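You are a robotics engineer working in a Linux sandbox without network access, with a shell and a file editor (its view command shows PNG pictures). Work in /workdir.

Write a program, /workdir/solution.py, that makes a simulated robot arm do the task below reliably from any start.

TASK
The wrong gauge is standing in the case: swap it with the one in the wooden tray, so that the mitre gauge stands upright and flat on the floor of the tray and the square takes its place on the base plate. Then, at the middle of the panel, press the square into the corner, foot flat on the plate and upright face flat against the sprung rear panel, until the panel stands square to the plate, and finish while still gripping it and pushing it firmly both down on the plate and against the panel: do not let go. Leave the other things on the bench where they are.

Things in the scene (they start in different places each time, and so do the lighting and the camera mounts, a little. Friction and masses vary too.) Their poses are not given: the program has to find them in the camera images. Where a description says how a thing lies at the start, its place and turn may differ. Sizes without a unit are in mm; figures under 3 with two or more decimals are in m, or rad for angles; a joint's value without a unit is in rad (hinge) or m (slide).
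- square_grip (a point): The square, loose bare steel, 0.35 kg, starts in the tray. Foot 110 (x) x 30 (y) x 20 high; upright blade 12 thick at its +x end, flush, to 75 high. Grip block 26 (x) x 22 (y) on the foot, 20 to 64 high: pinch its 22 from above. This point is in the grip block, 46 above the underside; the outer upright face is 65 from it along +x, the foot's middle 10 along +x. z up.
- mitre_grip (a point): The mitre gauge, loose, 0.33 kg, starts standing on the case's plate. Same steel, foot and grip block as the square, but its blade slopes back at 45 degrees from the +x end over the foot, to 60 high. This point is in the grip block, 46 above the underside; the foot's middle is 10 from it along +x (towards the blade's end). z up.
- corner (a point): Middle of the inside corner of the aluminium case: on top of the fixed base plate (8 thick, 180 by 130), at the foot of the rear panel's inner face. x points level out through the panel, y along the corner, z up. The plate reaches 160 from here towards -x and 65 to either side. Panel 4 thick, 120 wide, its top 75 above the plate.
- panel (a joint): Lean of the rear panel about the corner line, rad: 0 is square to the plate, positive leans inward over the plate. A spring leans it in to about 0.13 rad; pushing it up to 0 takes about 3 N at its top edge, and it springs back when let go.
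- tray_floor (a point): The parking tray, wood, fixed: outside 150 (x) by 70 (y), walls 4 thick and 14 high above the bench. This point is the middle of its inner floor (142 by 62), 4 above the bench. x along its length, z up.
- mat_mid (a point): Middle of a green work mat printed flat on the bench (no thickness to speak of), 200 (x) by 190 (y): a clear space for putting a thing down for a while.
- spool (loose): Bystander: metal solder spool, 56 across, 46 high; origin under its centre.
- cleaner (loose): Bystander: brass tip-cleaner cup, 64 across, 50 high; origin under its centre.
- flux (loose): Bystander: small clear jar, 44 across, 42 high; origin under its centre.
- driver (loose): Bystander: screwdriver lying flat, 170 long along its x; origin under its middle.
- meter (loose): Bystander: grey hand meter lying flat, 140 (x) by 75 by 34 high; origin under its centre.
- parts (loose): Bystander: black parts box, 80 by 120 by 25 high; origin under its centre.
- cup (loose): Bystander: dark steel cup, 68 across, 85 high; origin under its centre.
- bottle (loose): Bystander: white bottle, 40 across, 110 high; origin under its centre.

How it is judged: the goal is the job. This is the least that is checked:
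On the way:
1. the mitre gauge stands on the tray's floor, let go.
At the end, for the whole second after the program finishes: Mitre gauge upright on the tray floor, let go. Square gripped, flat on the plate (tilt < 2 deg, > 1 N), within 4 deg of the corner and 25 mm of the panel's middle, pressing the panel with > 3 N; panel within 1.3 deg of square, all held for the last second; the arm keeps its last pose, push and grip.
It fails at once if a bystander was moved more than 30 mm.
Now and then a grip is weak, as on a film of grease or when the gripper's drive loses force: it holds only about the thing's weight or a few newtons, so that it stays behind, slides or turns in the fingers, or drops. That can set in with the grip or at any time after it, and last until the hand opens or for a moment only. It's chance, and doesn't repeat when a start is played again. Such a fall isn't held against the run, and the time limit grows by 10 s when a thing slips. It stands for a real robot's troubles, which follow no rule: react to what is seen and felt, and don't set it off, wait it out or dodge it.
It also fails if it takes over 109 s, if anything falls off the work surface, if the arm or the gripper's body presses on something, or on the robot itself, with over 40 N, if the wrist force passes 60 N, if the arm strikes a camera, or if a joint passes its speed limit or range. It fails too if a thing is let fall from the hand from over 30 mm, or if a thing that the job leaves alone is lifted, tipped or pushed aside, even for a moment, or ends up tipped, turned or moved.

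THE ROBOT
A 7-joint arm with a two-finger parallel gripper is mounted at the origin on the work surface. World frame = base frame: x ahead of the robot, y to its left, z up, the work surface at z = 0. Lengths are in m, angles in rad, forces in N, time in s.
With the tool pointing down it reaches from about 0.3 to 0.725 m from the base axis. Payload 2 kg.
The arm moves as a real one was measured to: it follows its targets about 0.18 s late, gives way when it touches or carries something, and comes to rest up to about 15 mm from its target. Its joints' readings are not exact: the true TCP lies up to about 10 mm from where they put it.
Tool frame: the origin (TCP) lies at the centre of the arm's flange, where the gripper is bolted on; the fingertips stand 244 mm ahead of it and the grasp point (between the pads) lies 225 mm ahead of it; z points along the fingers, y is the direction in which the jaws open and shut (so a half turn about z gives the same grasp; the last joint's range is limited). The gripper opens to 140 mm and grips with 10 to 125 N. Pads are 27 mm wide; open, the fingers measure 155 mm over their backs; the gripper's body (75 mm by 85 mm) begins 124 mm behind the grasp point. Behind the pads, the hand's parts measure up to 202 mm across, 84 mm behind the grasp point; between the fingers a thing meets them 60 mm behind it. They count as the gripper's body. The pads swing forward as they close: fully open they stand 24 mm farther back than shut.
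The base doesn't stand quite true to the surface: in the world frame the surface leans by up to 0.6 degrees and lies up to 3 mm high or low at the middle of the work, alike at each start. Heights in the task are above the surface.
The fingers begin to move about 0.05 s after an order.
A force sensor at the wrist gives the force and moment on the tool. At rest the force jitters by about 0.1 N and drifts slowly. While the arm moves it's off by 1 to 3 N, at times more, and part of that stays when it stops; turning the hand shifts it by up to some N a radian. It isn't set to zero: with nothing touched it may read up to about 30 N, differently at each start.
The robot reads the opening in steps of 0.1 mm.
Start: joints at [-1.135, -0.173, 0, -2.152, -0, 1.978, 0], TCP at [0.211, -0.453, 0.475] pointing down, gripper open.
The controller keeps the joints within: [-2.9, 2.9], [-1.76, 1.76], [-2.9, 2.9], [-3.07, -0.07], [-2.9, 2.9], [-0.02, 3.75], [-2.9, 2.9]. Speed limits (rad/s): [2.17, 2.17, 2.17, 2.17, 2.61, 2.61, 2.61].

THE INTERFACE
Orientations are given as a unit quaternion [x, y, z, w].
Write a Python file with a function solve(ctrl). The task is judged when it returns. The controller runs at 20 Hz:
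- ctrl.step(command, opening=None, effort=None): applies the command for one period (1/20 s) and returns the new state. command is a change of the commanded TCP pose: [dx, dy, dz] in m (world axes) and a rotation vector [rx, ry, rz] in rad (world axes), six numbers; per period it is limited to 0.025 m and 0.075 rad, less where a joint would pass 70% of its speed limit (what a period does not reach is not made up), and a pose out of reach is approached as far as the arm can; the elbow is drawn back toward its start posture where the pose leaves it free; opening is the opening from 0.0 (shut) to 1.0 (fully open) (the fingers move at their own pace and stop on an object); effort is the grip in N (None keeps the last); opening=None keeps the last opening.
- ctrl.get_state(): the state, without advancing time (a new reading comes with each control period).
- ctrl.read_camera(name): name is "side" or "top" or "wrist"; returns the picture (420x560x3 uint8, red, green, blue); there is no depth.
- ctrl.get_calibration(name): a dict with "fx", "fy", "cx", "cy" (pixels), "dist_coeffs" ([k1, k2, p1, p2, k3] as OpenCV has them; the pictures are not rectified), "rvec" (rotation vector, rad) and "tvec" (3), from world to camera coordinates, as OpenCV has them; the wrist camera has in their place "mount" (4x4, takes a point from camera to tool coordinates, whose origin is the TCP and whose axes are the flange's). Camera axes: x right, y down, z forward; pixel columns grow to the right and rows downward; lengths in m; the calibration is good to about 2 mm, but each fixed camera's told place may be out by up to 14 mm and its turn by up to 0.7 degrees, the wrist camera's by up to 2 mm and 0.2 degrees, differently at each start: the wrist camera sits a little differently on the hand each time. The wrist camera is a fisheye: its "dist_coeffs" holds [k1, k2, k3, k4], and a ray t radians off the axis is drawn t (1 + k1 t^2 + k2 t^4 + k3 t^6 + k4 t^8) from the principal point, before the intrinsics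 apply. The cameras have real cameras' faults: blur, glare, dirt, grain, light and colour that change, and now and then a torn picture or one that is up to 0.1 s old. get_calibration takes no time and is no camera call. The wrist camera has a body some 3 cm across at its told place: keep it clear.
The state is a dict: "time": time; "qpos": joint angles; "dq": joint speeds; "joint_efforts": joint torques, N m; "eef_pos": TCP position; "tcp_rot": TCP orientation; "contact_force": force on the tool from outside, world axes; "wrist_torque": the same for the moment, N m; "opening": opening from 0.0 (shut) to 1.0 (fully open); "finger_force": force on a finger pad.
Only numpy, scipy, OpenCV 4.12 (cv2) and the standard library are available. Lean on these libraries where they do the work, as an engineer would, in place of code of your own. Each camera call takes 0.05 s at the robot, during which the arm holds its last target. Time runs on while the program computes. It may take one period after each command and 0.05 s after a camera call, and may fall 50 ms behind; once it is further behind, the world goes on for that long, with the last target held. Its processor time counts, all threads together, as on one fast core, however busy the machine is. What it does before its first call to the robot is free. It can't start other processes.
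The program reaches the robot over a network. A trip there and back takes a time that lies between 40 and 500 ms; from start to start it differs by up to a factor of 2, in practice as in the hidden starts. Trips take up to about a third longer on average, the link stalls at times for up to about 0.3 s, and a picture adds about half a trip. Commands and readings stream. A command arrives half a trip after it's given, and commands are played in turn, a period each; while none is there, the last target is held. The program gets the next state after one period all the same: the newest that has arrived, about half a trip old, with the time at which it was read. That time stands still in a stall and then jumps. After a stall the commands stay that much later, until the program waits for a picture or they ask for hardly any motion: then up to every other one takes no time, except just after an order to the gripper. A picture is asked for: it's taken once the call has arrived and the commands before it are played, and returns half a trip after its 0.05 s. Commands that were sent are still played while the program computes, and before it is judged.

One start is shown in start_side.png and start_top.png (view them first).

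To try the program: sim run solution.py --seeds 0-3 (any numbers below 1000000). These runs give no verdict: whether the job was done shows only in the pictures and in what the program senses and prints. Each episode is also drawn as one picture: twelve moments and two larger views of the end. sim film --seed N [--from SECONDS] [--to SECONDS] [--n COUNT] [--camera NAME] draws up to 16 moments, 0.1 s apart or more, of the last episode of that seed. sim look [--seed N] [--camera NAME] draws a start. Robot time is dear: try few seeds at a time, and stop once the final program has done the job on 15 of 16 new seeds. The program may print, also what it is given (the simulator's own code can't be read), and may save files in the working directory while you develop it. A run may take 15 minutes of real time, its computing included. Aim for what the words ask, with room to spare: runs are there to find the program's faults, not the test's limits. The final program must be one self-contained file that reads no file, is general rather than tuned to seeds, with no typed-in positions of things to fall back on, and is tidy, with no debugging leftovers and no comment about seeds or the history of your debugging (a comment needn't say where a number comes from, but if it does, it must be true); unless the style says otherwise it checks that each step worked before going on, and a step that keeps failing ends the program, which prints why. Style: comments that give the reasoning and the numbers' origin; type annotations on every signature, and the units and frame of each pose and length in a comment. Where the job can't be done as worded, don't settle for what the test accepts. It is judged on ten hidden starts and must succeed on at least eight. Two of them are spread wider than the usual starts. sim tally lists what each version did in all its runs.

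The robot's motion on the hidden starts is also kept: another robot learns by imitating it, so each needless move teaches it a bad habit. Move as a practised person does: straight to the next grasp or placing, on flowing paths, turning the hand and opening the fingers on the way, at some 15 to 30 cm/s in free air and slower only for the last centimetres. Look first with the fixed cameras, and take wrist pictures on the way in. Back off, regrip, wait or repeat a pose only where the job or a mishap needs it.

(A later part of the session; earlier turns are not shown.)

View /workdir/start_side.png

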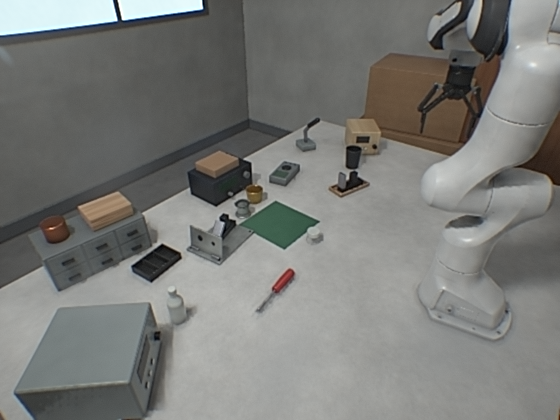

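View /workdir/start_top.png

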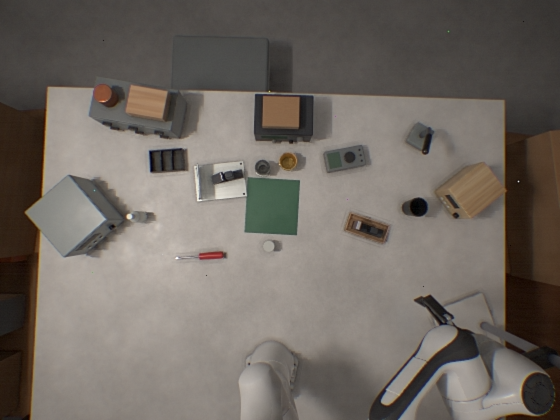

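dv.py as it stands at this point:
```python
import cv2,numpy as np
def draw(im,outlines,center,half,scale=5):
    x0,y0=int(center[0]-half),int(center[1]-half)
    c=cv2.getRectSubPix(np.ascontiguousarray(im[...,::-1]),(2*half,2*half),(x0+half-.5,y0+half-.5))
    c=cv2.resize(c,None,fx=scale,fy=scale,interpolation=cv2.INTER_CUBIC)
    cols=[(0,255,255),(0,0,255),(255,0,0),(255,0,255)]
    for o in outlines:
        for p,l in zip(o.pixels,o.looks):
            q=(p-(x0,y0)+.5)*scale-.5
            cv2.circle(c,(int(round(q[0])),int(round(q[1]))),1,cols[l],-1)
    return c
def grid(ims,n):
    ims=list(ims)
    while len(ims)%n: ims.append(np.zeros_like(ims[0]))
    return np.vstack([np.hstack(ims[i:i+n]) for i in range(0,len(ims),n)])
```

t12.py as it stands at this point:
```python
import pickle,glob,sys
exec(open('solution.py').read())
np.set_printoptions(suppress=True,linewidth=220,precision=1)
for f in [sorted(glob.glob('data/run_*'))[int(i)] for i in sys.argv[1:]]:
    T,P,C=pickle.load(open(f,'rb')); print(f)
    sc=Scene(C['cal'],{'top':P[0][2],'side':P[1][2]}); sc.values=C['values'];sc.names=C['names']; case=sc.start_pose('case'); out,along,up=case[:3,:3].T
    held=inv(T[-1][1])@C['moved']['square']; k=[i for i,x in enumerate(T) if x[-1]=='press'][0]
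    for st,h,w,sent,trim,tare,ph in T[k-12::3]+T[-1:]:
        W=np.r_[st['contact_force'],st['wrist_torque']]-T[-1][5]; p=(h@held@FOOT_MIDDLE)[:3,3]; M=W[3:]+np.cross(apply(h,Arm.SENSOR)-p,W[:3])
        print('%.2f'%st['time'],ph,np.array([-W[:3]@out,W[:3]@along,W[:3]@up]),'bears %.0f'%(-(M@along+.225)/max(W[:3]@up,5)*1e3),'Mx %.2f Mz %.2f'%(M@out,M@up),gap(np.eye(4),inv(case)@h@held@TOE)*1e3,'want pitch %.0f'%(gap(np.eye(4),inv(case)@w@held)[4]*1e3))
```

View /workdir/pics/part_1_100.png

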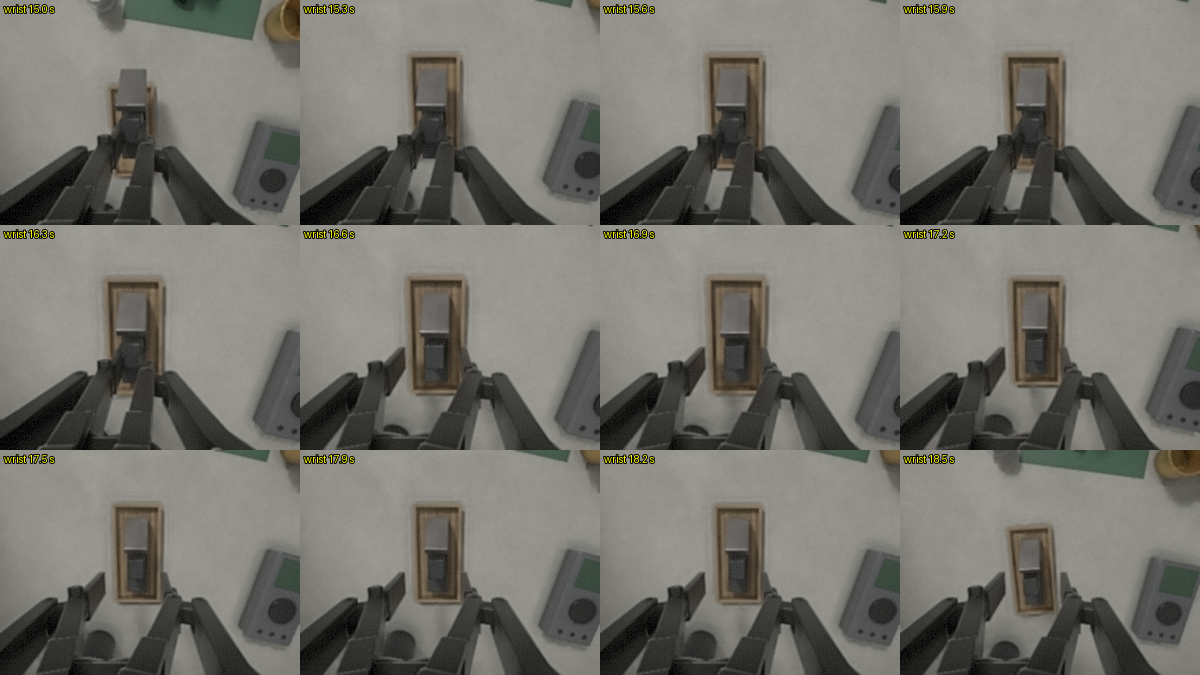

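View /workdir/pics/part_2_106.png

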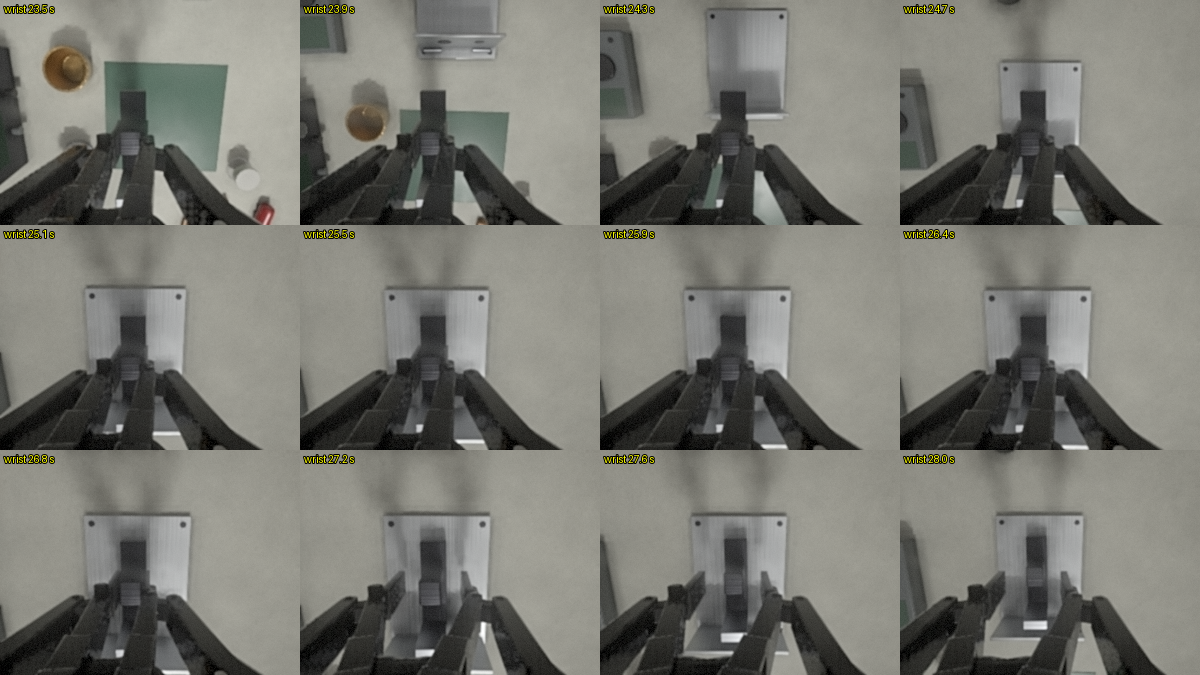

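```bash
cd /workdir && cat solution.py wrap.py > dev.py; sim run dev.py --seeds 100; sim run dev.py --seeds 106; cat > t15.py <<'EOF'
import pickle,glob,sys
exec(open('solution.py').read())
np.set_printoptions(suppress=True,linewidth=220,precision=1)
for f,n in zip(sorted(glob.glob('data/run_*'))[-2:],(1,2)):
    T,P,C=pickle.load(open(f,'rb')); print(f,C['values'][12:22]*1e3)
    e=[i for i in range(len(T)-1) if T[i][-1]=='set_down'!=T[i+1][-1]][n]
    for x in T[e-30:e+20]: print('%.2f'%x[0]['time'],x[-1],'z %.1f want %.1f'%(x[1][2,3]*1e3,x[2][2,3]*1e3),x[0]['contact_force'],'%.0f'%x[0]['finger_force'],'trim %.1f'%(x[4][2]*1e3))
EOF
python t15.py
```

```text
seed 100: ran (27.99 s, 0.84 s of it while the program computed)
  peaks (forces smoothed over 0.04 s; joint_speed as a share of its limit): {'wrist_N': 18.67, 'joint_speed': 0.41}
  printed:
      5.1 picked square 19.6 [-1.1  0.   1.7  0.  -0.1  0. ] q7 0.81
      8.3 down square [-0.2 -2.5  0.1 -6.2  0.6  1.7] F [-3.5 -0.4  9.6] q7 1.87
      12.4 picked mitre 19.4 [ 0.8  0.   1.8  0.  -0.9  0. ] q7 2.01
      16.4 down mitre [ 2.6  2.7  0.9  5.4 -5.7  1.8] F [-1.8  2.2  7.8] q7 0.71
      20.6 picked square 19.6 [ 1.6  0.   1.3  0.  -0.2  0. ] q7 1.83
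      23.8 down square [ 0.8 -1.5 -1.  -1.4 -2.7 -0.5] F [-2.3 -1.7  6.9] q7 2.31
    done: 11 N on the panel, 17 N on the plate, borne +28 mm from the foot's middle
      26.5 pressed [ 1.1  0.1 -1.2  0.4  2.7  0.7]
seed 100 drawn, picture: /workdir/pics/film_123_100.png
1 run
seed 106: ran (30.38 s, 0.94 s of it while the program computed)
  peaks (forces smoothed over 0.04 s; joint_speed as a share of its limit): {'wrist_N': 17.36, 'joint_speed': 0.27}
  printed:
      6.7 picked square 19.8 [-0.3  0.   1.8  0.   2.6  0. ] q7 -0.95
      9.8 down square [ 1.3 -0.9 -0.1 -1.7 -2.4 -3.3] F [-2.  -0.5  5.5] q7 -1.56
      14.1 picked mitre 19.7 [ 2.8  0.   2.1  0.  -3.7  0. ] q7 -2.23
      18.6 down mitre [-0.6 -1.8  0.5 -2.8 -4.6  3.6] F [-3.  -1.7  8.9] q7 -0.91
      22.7 picked square 19.8 [1.2 0.  1.3 0.  3.8 0. ] q7 -1.56
      26.3 down square [ 1.8  1.4 -0.3  5.5 -3.4  4.9] F [-2.3  1.9  8.8] q7 -2.09
    done: 11 N on the panel, 17 N on the plate, borne +14 mm from the foot's middle
      28.8 pressed [-1.7 -2.  -0.5 -2.6 -3.3 -3.8]
seed 106 drawn, picture: /workdir/pics/film_124_106.png
1 run
data/run_1799225675808006733.pkl [ 3.1  5.   2.9 -5.   1.3 -1.   0.3  1.1  2.4 -2.1]
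14.89 set_down z 120.9 want 98.1 [ 14.4 -15.6  -9. ] 78 trim 0.7
14.94 set_down z 120.5 want 92.0 [ 13.7 -16.2  -8.7] 78 trim 0.7
14.97 set_down z 120.1 want 86.2 [ 12.9 -15.5  -9.2] 78 trim 0.7
15.02 set_down z 118.6 want 81.0 [ 11.9 -16.8  -9.7] 78 trim 0.7
15.07 set_down z 115.5 want 76.7 [ 12.5 -17.8  -9. ] 78 trim 0.7
15.15 set_down z 108.8 want 73.3 [ 12.9 -18.4  -9.1] 78 trim 0.7
15.19 set_down z 103.8 want 70.4 [ 13.3 -17.6  -9.3] 78 trim 0.7
15.24 set_down z 97.2 want 68.1 [ 12.9 -17.3 -11.2] 78 trim 0.7
15.29 set_down z 90.6 want 66.1 [ 13.5 -17.3 -10.3] 78 trim 0.7
15.35 set_down z 83.2 want 64.6 [ 13.6 -16.4 -10.4] 78 trim 0.7
15.39 set_down z 78.5 want 63.2 [ 13.5 -15.9 -10.9] 78 trim 0.7
15.45 set_down z 73.1 want 62.0 [ 13.5 -15.4 -11.3] 78 trim 0.7
15.48 set_down z 70.6 want 60.9 [ 13.4 -15.3 -11.2] 78 trim 0.7
15.55 set_down z 66.9 want 59.9 [ 13.7 -16.3 -10.5] 78 trim 0.7
15.59 set_down z 65.3 want 58.8 [ 13.5 -16.  -10.4] 78 trim 0.7
15.64 set_down z 63.9 want 57.8 [ 13.7 -15.7 -10. ] 78 trim 0.7
15.67 set_down z 63.4 want 56.8 [ 13.4 -15.9 -10.1] 78 trim 0.7
15.73 set_down z 62.3 want 55.8 [ 13.3 -15.7  -9.6] 78 trim 0.7
15.78 set_down z 61.7 want 54.8 [ 13.6 -16.2 -10.2] 78 trim 0.7
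15.83 set_down z 61.1 want 53.8 [ 13.2 -16.   -9.9] 78 trim 0.7
15.88 set_down z 60.4 want 52.8 [ 13.7 -15.4  -9.8] 78 trim 0.7
15.93 set_down z 59.7 want 51.8 [ 13.7 -15.7  -9.7] 78 trim 0.7
15.99 set_down z 58.7 want 50.8 [ 13.3 -15.8 -10.1] 78 trim 0.7
16.03 set_down z 57.9 want 49.8 [ 13.5 -15.9 -10. ] 78 trim 0.7
16.10 set_down z 56.5 want 48.8 [ 13.5 -16.1 -10. ] 78 trim 0.7
16.14 set_down z 55.6 want 47.8 [ 13.3 -16.   -9.7] 78 trim 0.7
16.18 set_down z 54.7 want 46.8 [ 13.6 -15.8 -10. ] 78 trim 0.7
16.23 set_down z 53.7 want 45.8 [ 13.3 -15.8 -10. ] 78 trim 0.7
16.30 set_down z 53.3 want 44.8 [ 11.4 -13.6  -2.4] 79 trim 0.7
16.35 set_down z 53.3 want 43.8 [ 11.6 -13.8  -2.5] 79 trim 0.7
16.39 set_down z 53.3 want 42.8 [ 11.8 -13.7  -2.1] 79 trim 0.7
16.45 release z 53.3 want 53.3 [ 11.9 -13.9  -1.4] 79 trim 0.7
16.49 release z 53.3 want 53.3 [ 12.1 -13.7  -1. ] 79 trim 0.7
16.53 release z 53.3 want 53.3 [ 12.1 -13.7  -0.8] 79 trim 0.7
16.59 release z 53.2 want 53.3 [ 12.  -13.4  -0.1] 79 trim 0.7
16.64 release z 53.2 want 53.3 [ 11.9 -13.5   0.5] 79 trim 0.7
16.69 release z 53.1 want 53.3 [ 14.1 -15.8  -6.7] 0 trim 0.7
16.74 release z 52.6 want 53.3 [ 13.3 -15.4  -7.9] 0 trim 0.7
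16.77 pick z 52.6 want 53.5 [ 13.5 -15.7  -6.8] 0 trim 0.8
16.83 pick z 52.5 want 54.1 [ 13.2 -15.6  -7.7] 0 trim 0.8
16.89 pick z 52.4 want 55.5 [ 13.3 -15.7  -7.5] 0 trim 0.9
16.94 pick z 52.4 want 57.9 [ 13.4 -15.7  -6.9] 0 trim 1.0
16.99 pick z 52.3 want 61.7 [ 13.3 -15.5  -7.5] 0 trim 1.0
17.03 pick z 52.2 want 66.8 [ 13.2 -15.9  -6.8] 0 trim 1.1
17.09 pick z 52.2 want 73.6 [ 13.6 -15.7  -7.2] 0 trim 1.2
17.15 pick z 52.3 want 81.8 [ 13.1 -15.7  -7.4] 0 trim 1.2
17.19 pick z 52.9 want 91.2 [ 13.3 -15.7  -8.1] 0 trim 1.2
17.25 pick z 54.9 want 101.0 [ 13.8 -15.5  -8.5] 0 trim 1.2
17.29 pick z 57.5 want 110.6 [ 13.6 -15.9  -9.2] 0 trim 1.2
17.34 pick z 62.1 want 119.3 [ 13.3 -15.9  -8.5] 0 trim 1.2
data/run_1799225702520044497.pkl [ 3.   2.6  2.8 -3.2  0.8 -0.7  0.1  0.4  1.3 -6.9]
24.80 set_down z 143.5 want 97.1 [ 0.2 -4.9 -1.8] 78 trim 1.1
24.83 set_down z 138.5 want 90.8 [ 0.4 -5.5 -0.5] 78 trim 1.1
24.88 set_down z 131.2 want 85.6 [ 1.1 -5.1 -2.2] 78 trim 1.1
24.95 set_down z 116.3 want 81.3 [ 0.6 -5.7 -3.3] 78 trim 1.1
25.00 set_down z 106.2 want 77.9 [ 0.5 -4.4 -3.3] 78 trim 1.1
25.05 set_down z 96.9 want 75.0 [ 1.3 -4.3 -4.1] 78 trim 1.1
25.07 set_down z 92.6 want 72.7 [ 1.  -4.2 -4.4] 78 trim 1.1
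25.12 set_down z 85.3 want 70.8 [ 1.  -3.2 -3.7] 78 trim 1.1
25.18 set_down z 79.5 want 69.2 [ 0.9 -3.3 -3.5] 78 trim 1.1
25.23 set_down z 75.0 want 67.9 [ 1.5 -4.1 -3.6] 78 trim 1.1
25.27 set_down z 71.8 want 66.7 [ 0.7 -4.2 -3.6] 78 trim 1.1
25.32 set_down z 69.8 want 65.6 [ 0.9 -4.  -3.8] 78 trim 1.1
25.38 set_down z 67.8 want 64.6 [ 0.9 -4.  -3.3] 78 trim 1.1
25.42 set_down z 66.8 want 63.6 [ 0.8 -3.9 -3.4] 78 trim 1.1
25.50 set_down z 65.4 want 62.6 [ 0.9 -4.2 -3. ] 78 trim 1.1
25.55 set_down z 64.7 want 61.6 [ 1.1 -3.8 -2.5] 78 trim 1.1
25.60 set_down z 64.0 want 60.6 [ 0.8 -3.6 -2.2] 78 trim 1.1
25.65 set_down z 63.3 want 59.6 [ 1.  -3.9 -2.5] 78 trim 1.1
25.68 set_down z 62.8 want 58.6 [ 0.8 -4.1 -2.6] 78 trim 1.1
25.74 set_down z 61.8 want 57.6 [ 0.8 -3.4 -3.1] 78 trim 1.1
25.80 set_down z 60.7 want 56.6 [ 0.8 -3.6 -2.6] 78 trim 1.1
25.85 set_down z 59.6 want 55.6 [ 0.9 -4.  -3.1] 78 trim 1.1
25.88 set_down z 58.9 want 54.6 [ 0.5 -3.8 -2.8] 78 trim 1.1
25.94 set_down z 57.6 want 53.6 [ 1.1 -3.6 -2.8] 78 trim 1.1
26.00 set_down z 57.0 want 52.6 [-1.  -3.3  1.3] 78 trim 1.1
26.04 set_down z 56.9 want 51.6 [-1.1 -2.8  3.4] 79 trim 1.1
26.10 set_down z 56.9 want 50.6 [-1.  -2.4  4.5] 79 trim 1.1
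26.15 set_down z 56.9 want 49.6 [-1.3 -2.2  4.9] 79 trim 1.1
26.19 set_down z 56.9 want 48.6 [-1.3 -2.2  5.5] 79 trim 1.1
26.24 set_down z 56.8 want 47.6 [-1.4 -2.   5.8] 79 trim 1.1
26.29 set_down z 56.9 want 46.6 [-1.5 -1.9  6.3] 79 trim 1.1
26.35 press z 56.8 want 56.9 [-1.7 -1.9  6.9] 79 trim 1.1
26.38 press z 56.8 want 56.9 [-1.5 -1.7  7.1] 79 trim 1.1
26.44 press z 56.8 want 56.9 [-1.9 -1.5  8.2] 79 trim 1.1
26.50 press z 56.7 want 56.8 [-2.  -1.4  8.4] 79 trim 1.1
26.55 press z 56.8 want 56.8 [-1.7 -1.8  7.1] 79 trim 1.1
26.60 press z 57.0 want 56.8 [-1.  -2.9  1.8] 79 trim 1.1
26.65 press z 57.1 want 56.8 [-0.4 -3.   0.9] 78 trim 1.1
26.68 press z 57.0 want 56.8 [ 0.  -3.5  0.2] 78 trim 1.1
26.74 press z 57.0 want 56.8 [ 0.9 -4.1 -0. ] 78 trim 1.1
26.77 press z 56.9 want 56.8 [ 0.5 -4.8 -0.1] 78 trim 1.1
26.85 press z 57.0 want 56.8 [ 0.6 -5.7  0.6] 78 trim 1.1
26.89 press z 57.2 want 56.7 [ 0.4 -6.1  0.4] 78 trim 1.1
26.93 press z 57.4 want 56.7 [ 0.9 -6.3 -0.1] 78 trim 1.1
26.99 press z 57.5 want 56.7 [ 1.  -6.   0.3] 78 trim 1.1
27.05 press z 57.5 want 56.7 [ 0.3 -6.4  0.6] 78 trim 1.1
27.10 press z 57.5 want 56.7 [ 0.5 -6.2  0.1] 78 trim 1.1
27.15 press z 57.4 want 56.7 [ 1.2 -6.2  0.1] 78 trim 1.1
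27.18 press z 57.3 want 56.7 [ 1.1 -5.6  0.3] 78 trim 1.1
27.23 press z 57.1 want 56.7 [ 0.9 -6.1  0.9] 78 trim 1.1
```

```bash
cd /workdir && sim film --seed 100 --from 15 --to 18.5 --n 12 --camera wrist; python - <<'EOF'
import cv2,glob,numpy as np
fs=sorted(glob.glob('/workdir/pics/part_*_100.png')); print(fs)
rows=[]
for f in fs[:1]+fs[-1:]:
    I=cv2.imread(f); rows.append(np.hstack([cv2.resize(I[r*225+35:r*225+185,c*300+85:c*300+185],None,fx=3,fy=3,interpolation=cv2.INTER_CUBIC) for r,c in ((0,0),(0,3),(1,0),(1,2))]))
cv2.imwrite('/workdir/v.png',np.vstack(rows))
EOF
```

View /workdir/v.png

```text
picture: /workdir/pics/part_3_100.png
['/workdir/pics/part_1_100.png', '/workdir/pics/part_3_100.png']
```

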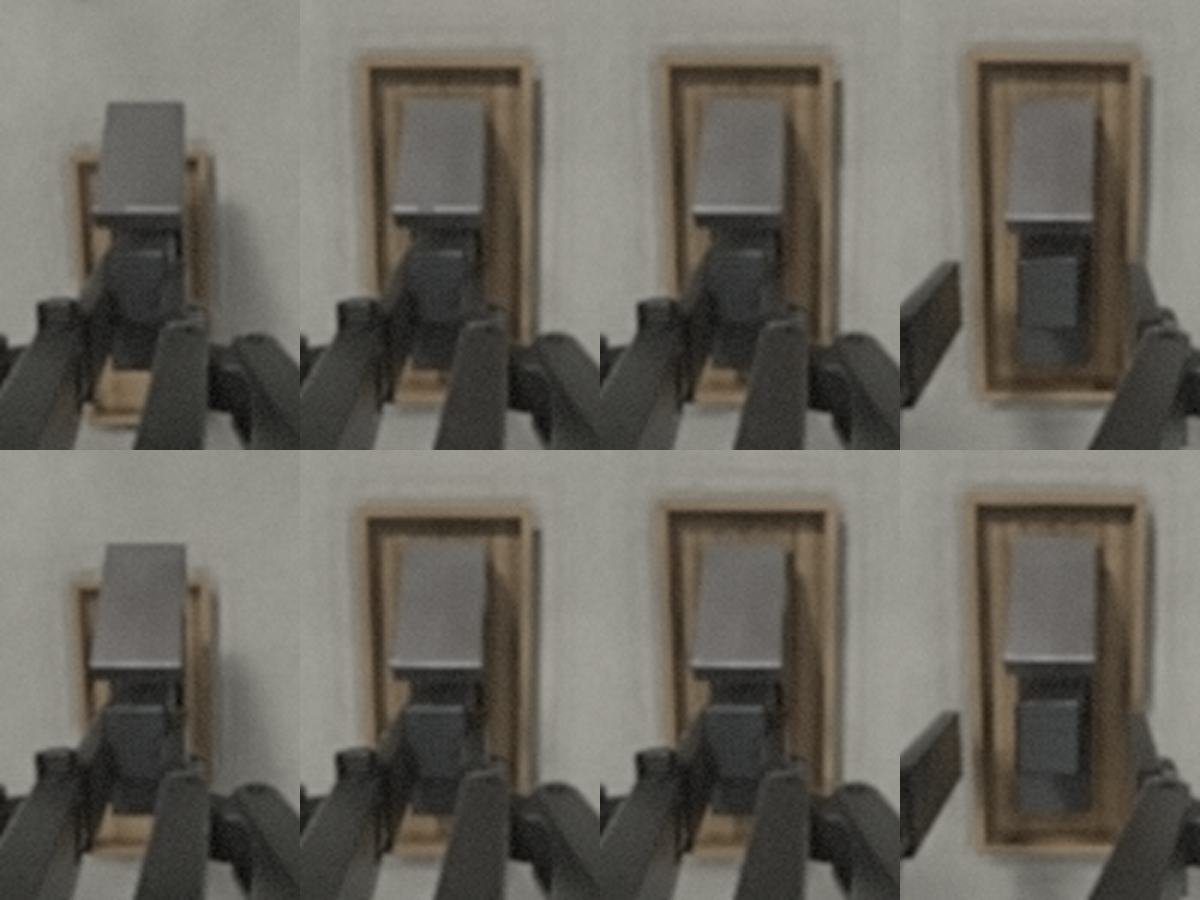

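```bash
cd /workdir && md5sum solution.py && sim run solution.py --seeds 108-115; sim tally | tail -9
```

```text
93e2744dd525d7dd923b591eb6572a5d  solution.py
seed 108: ran (27.57 s, 0.87 s of it while the program computed)
  peaks (forces smoothed over 0.04 s; joint_speed as a share of its limit): {'wrist_N': 18.98, 'joint_speed': 0.32}
  printed:
    done: 12 N on the panel, 18 N on the plate, borne +23 mm from the foot's middle
seed 109: ran (41.34 s, 0.93 s of it while the program computed)
  peaks (forces smoothed over 0.04 s; joint_speed as a share of its limit): {'wrist_N': 15.84, 'joint_speed': 0.3}
  printed:
    at 30.8 s, square: gives way in the fingers
    done: 10 N on the panel, 15 N on the plate, borne +22 mm from the foot's middle
seed 110: ran (30.41 s, 0.83 s of it while the program computed)
  peaks (forces smoothed over 0.04 s; joint_speed as a share of its limit): {'wrist_N': 16.33, 'joint_speed': 0.36}
  printed:
    done: 10 N on the panel, 16 N on the plate, borne +6 mm from the foot's middle
seed 111: ran (33.36 s, 0.83 s of it while the program computed)
  peaks (forces smoothed over 0.04 s; joint_speed as a share of its limit): {'wrist_N': 20.3, 'joint_speed': 0.43}
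  printed:
    at 7.9 s, square: the grip went weak, so it was put back
    done: 12 N on the panel, 14 N on the plate, borne +31 mm from the foot's middle
seed 112: ran (28.38 s, 0.94 s of it while the program computed)
  peaks (forces smoothed over 0.04 s; joint_speed as a share of its limit): {'wrist_N': 19.34, 'joint_speed': 0.36}
  printed:
    done: 11 N on the panel, 18 N on the plate, borne +11 mm from the foot's middle
seed 113: ran (28.57 s, 0.88 s of it while the program computed)
  peaks (forces smoothed over 0.04 s; joint_speed as a share of its limit): {'wrist_N': 16.24, 'joint_speed': 0.4}
  printed:
    at 21.7 s, square: the grip went weak, so it was put back
    done: 12 N on the panel, 15 N on the plate, borne +33 mm from the foot's middle
seed 114: ran (35.56 s, 0.92 s of it while the program computed)
  peaks (forces smoothed over 0.04 s; joint_speed as a share of its limit): {'wrist_N': 17.21, 'joint_speed': 0.36}
  printed:
    at 8.9 s, square: the grip went weak, so it was put back
    at 18.6 s, mitre: the grip went weak, so it was put back
    done: 11 N on the panel, 14 N on the plate, borne +31 mm from the foot's middle
seed 115: ran (34.43 s, 0.93 s of it while the program computed)
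  peaks (forces smoothed over 0.04 s; joint_speed as a share of its limit): {'wrist_N': 16.96, 'joint_speed': 0.32}
  printed:
    done: 9 N on the panel, 15 N on the plate, borne -6 mm from the foot's middle
seed 108 drawn, picture: /workdir/pics/film_132_108.png
seed 109 drawn, picture: /workdir/pics/film_132_109.png
seed 110 drawn, picture: /workdir/pics/film_132_110.png
seed 111 drawn, picture: /workdir/pics/film_132_111.png
seed 112 drawn, picture: /workdir/pics/film_132_112.png
seed 113 drawn, picture: /workdir/pics/film_132_113.png
seed 114 drawn, picture: /workdir/pics/film_132_114.png
seed 115 drawn, picture: /workdir/pics/film_132_115.png
8 run
version 10, dev.py: 8 runs, on seeds 4-11; peak wrist force 20 N, highest fall 0 mm, largest shift of a thing to be left alone 0 mm
version 11, ex5.py: 4 runs, on seeds 12-15; peak wrist force 24 N, highest fall 69 mm, largest shift of a thing to be left alone 0 mm
version 12, dev.py: 2 runs, on seeds 16-17; peak wrist force 19 N, highest fall 0 mm, largest shift of a thing to be left alone 0 mm
version 13, ex6.py: 3 runs, on seeds 18-20; peak wrist force 26 N, highest fall 32 mm, largest shift of a thing to be left alone 0 mm
version 14, ex6.py: 2 runs, on seeds 18,23; peak wrist force 19 N, highest fall 5 mm, largest shift of a thing to be left alone 0 mm
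version 15, ex7.py: 2 runs, on seeds 21-22; peak wrist force 19 N, highest fall 0 mm, largest shift of a thing to be left alone 0 mm
version 16, ex7.py: 1 runs, on seeds 24; peak wrist force 16 N, highest fall 0 mm, largest shift of a thing to be left alone 0 mm
version 17, solution.py as it stands: 16 runs, on seeds 100-115; peak wrist force 20 N, highest fall 1 mm, largest shift of a thing to be left alone 0 mm
version 18, dev.py: 2 runs, on seeds 100,106; peak wrist force 19 N, highest fall 0 mm, largest shift of a thing to be left alone 0 mm
```

```bash
cd /workdir && python - <<'EOF'
import cv2,numpy as np
from dv import grid
for k,(n,seeds) in enumerate(((122,range(100,108)),(132,range(108,116)))):
    ims=[]
    for s in seeds:
        I=cv2.imread(f'pics/film_{n}_{s}.png')
        a=I[745:1125,90:450]; b=cv2.resize(I[820:1000,750:1090],(int(340*380/180),380),interpolation=cv2.INTER_CUBIC)
        im=cv2.resize(np.hstack([a,b]),None,fx=.8,fy=.8,interpolation=cv2.INTER_AREA); cv2.putText(im,str(s),(5,22),0,.7,(0,255,255),2); ims.append(im)
    cv2.imwrite(f'v{k}.png',grid(ims,2))
EOF
```

View /workdir/v0.png

View /workdir/v1.png

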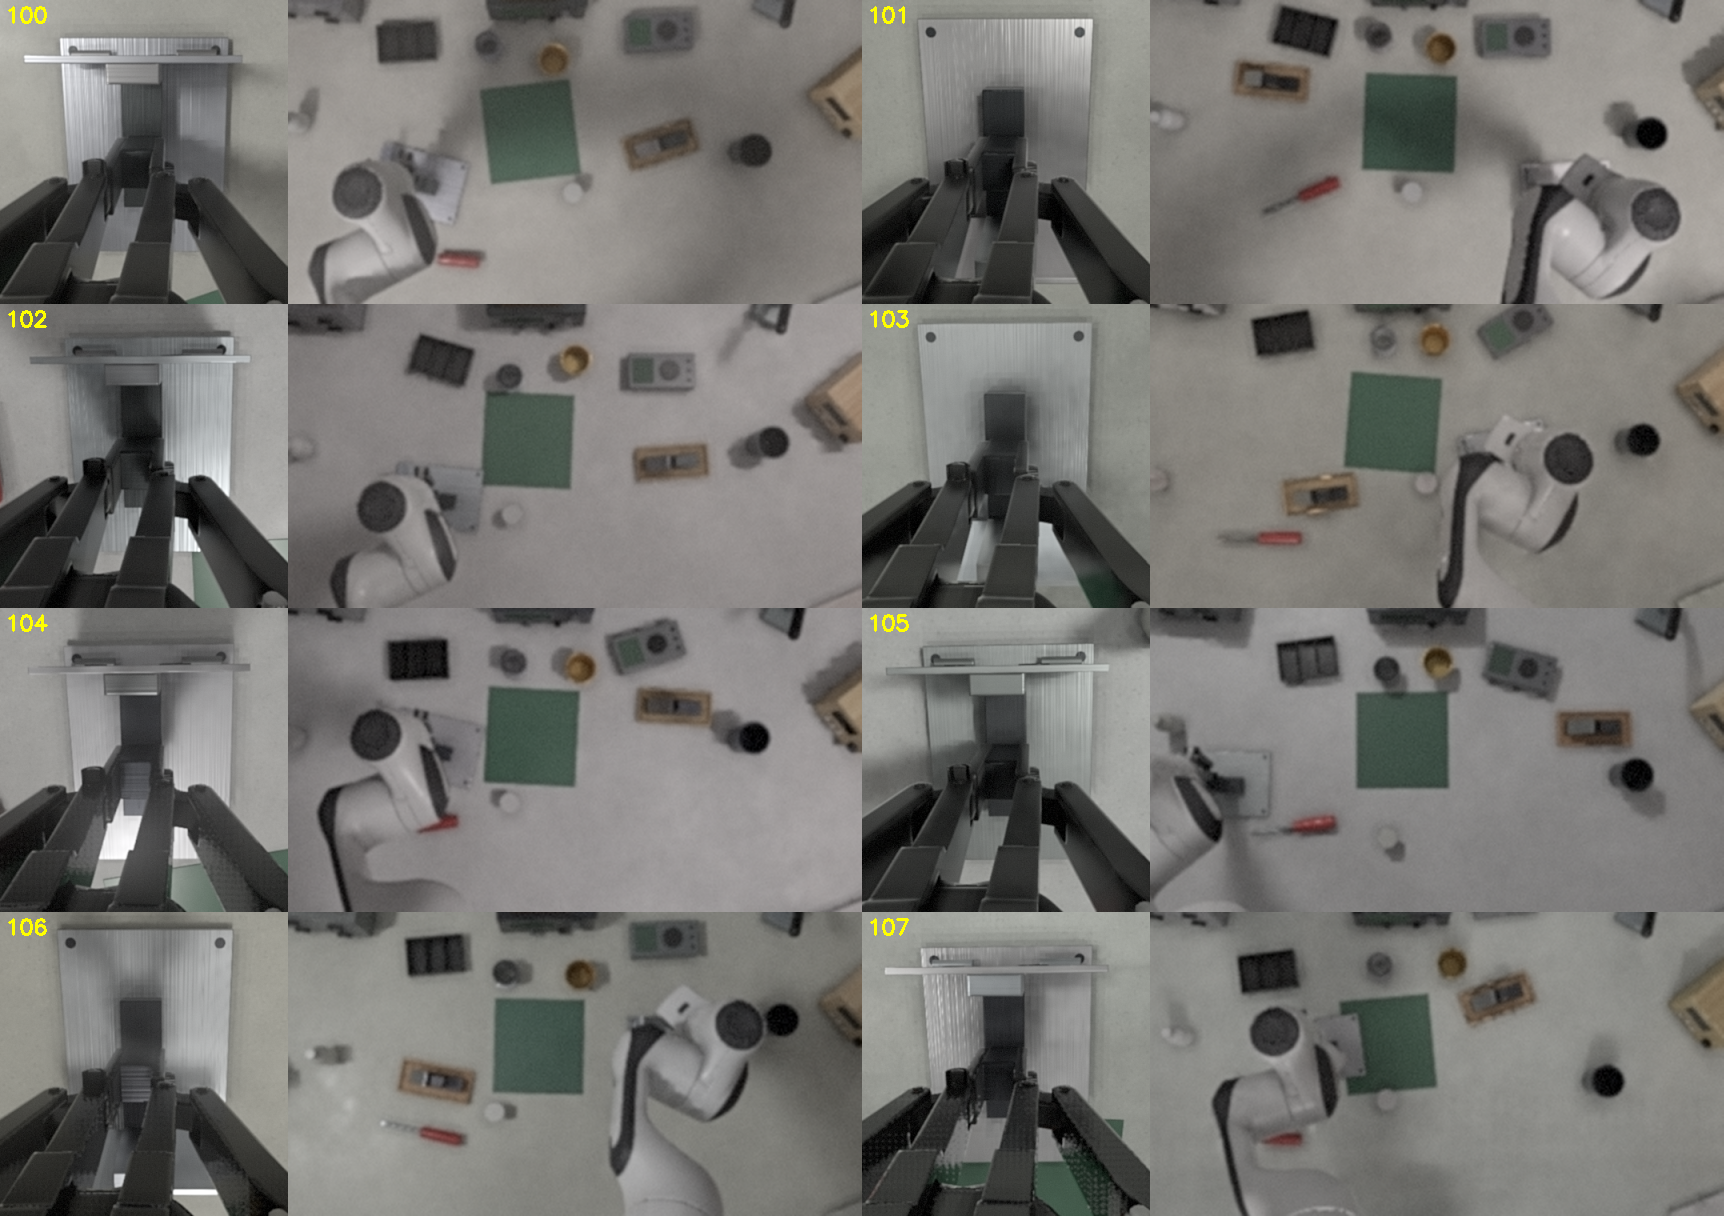

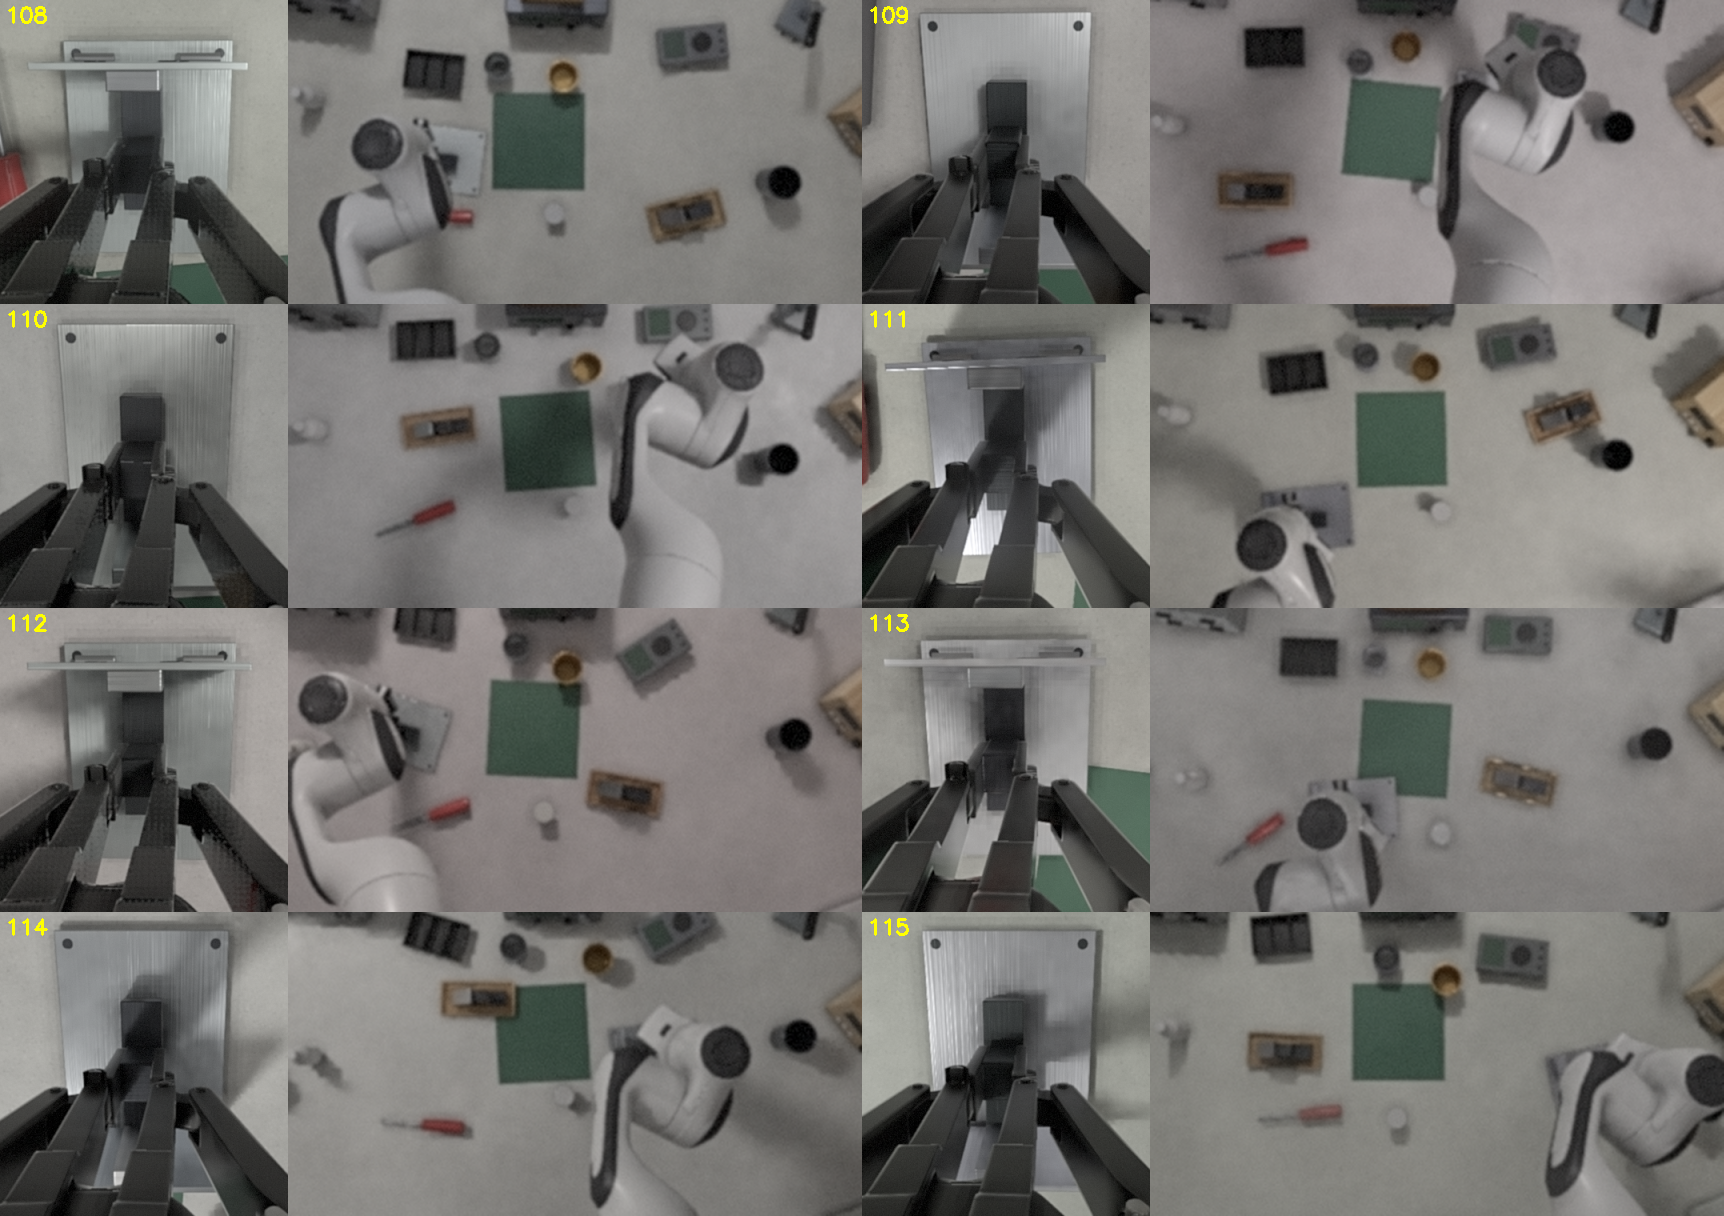

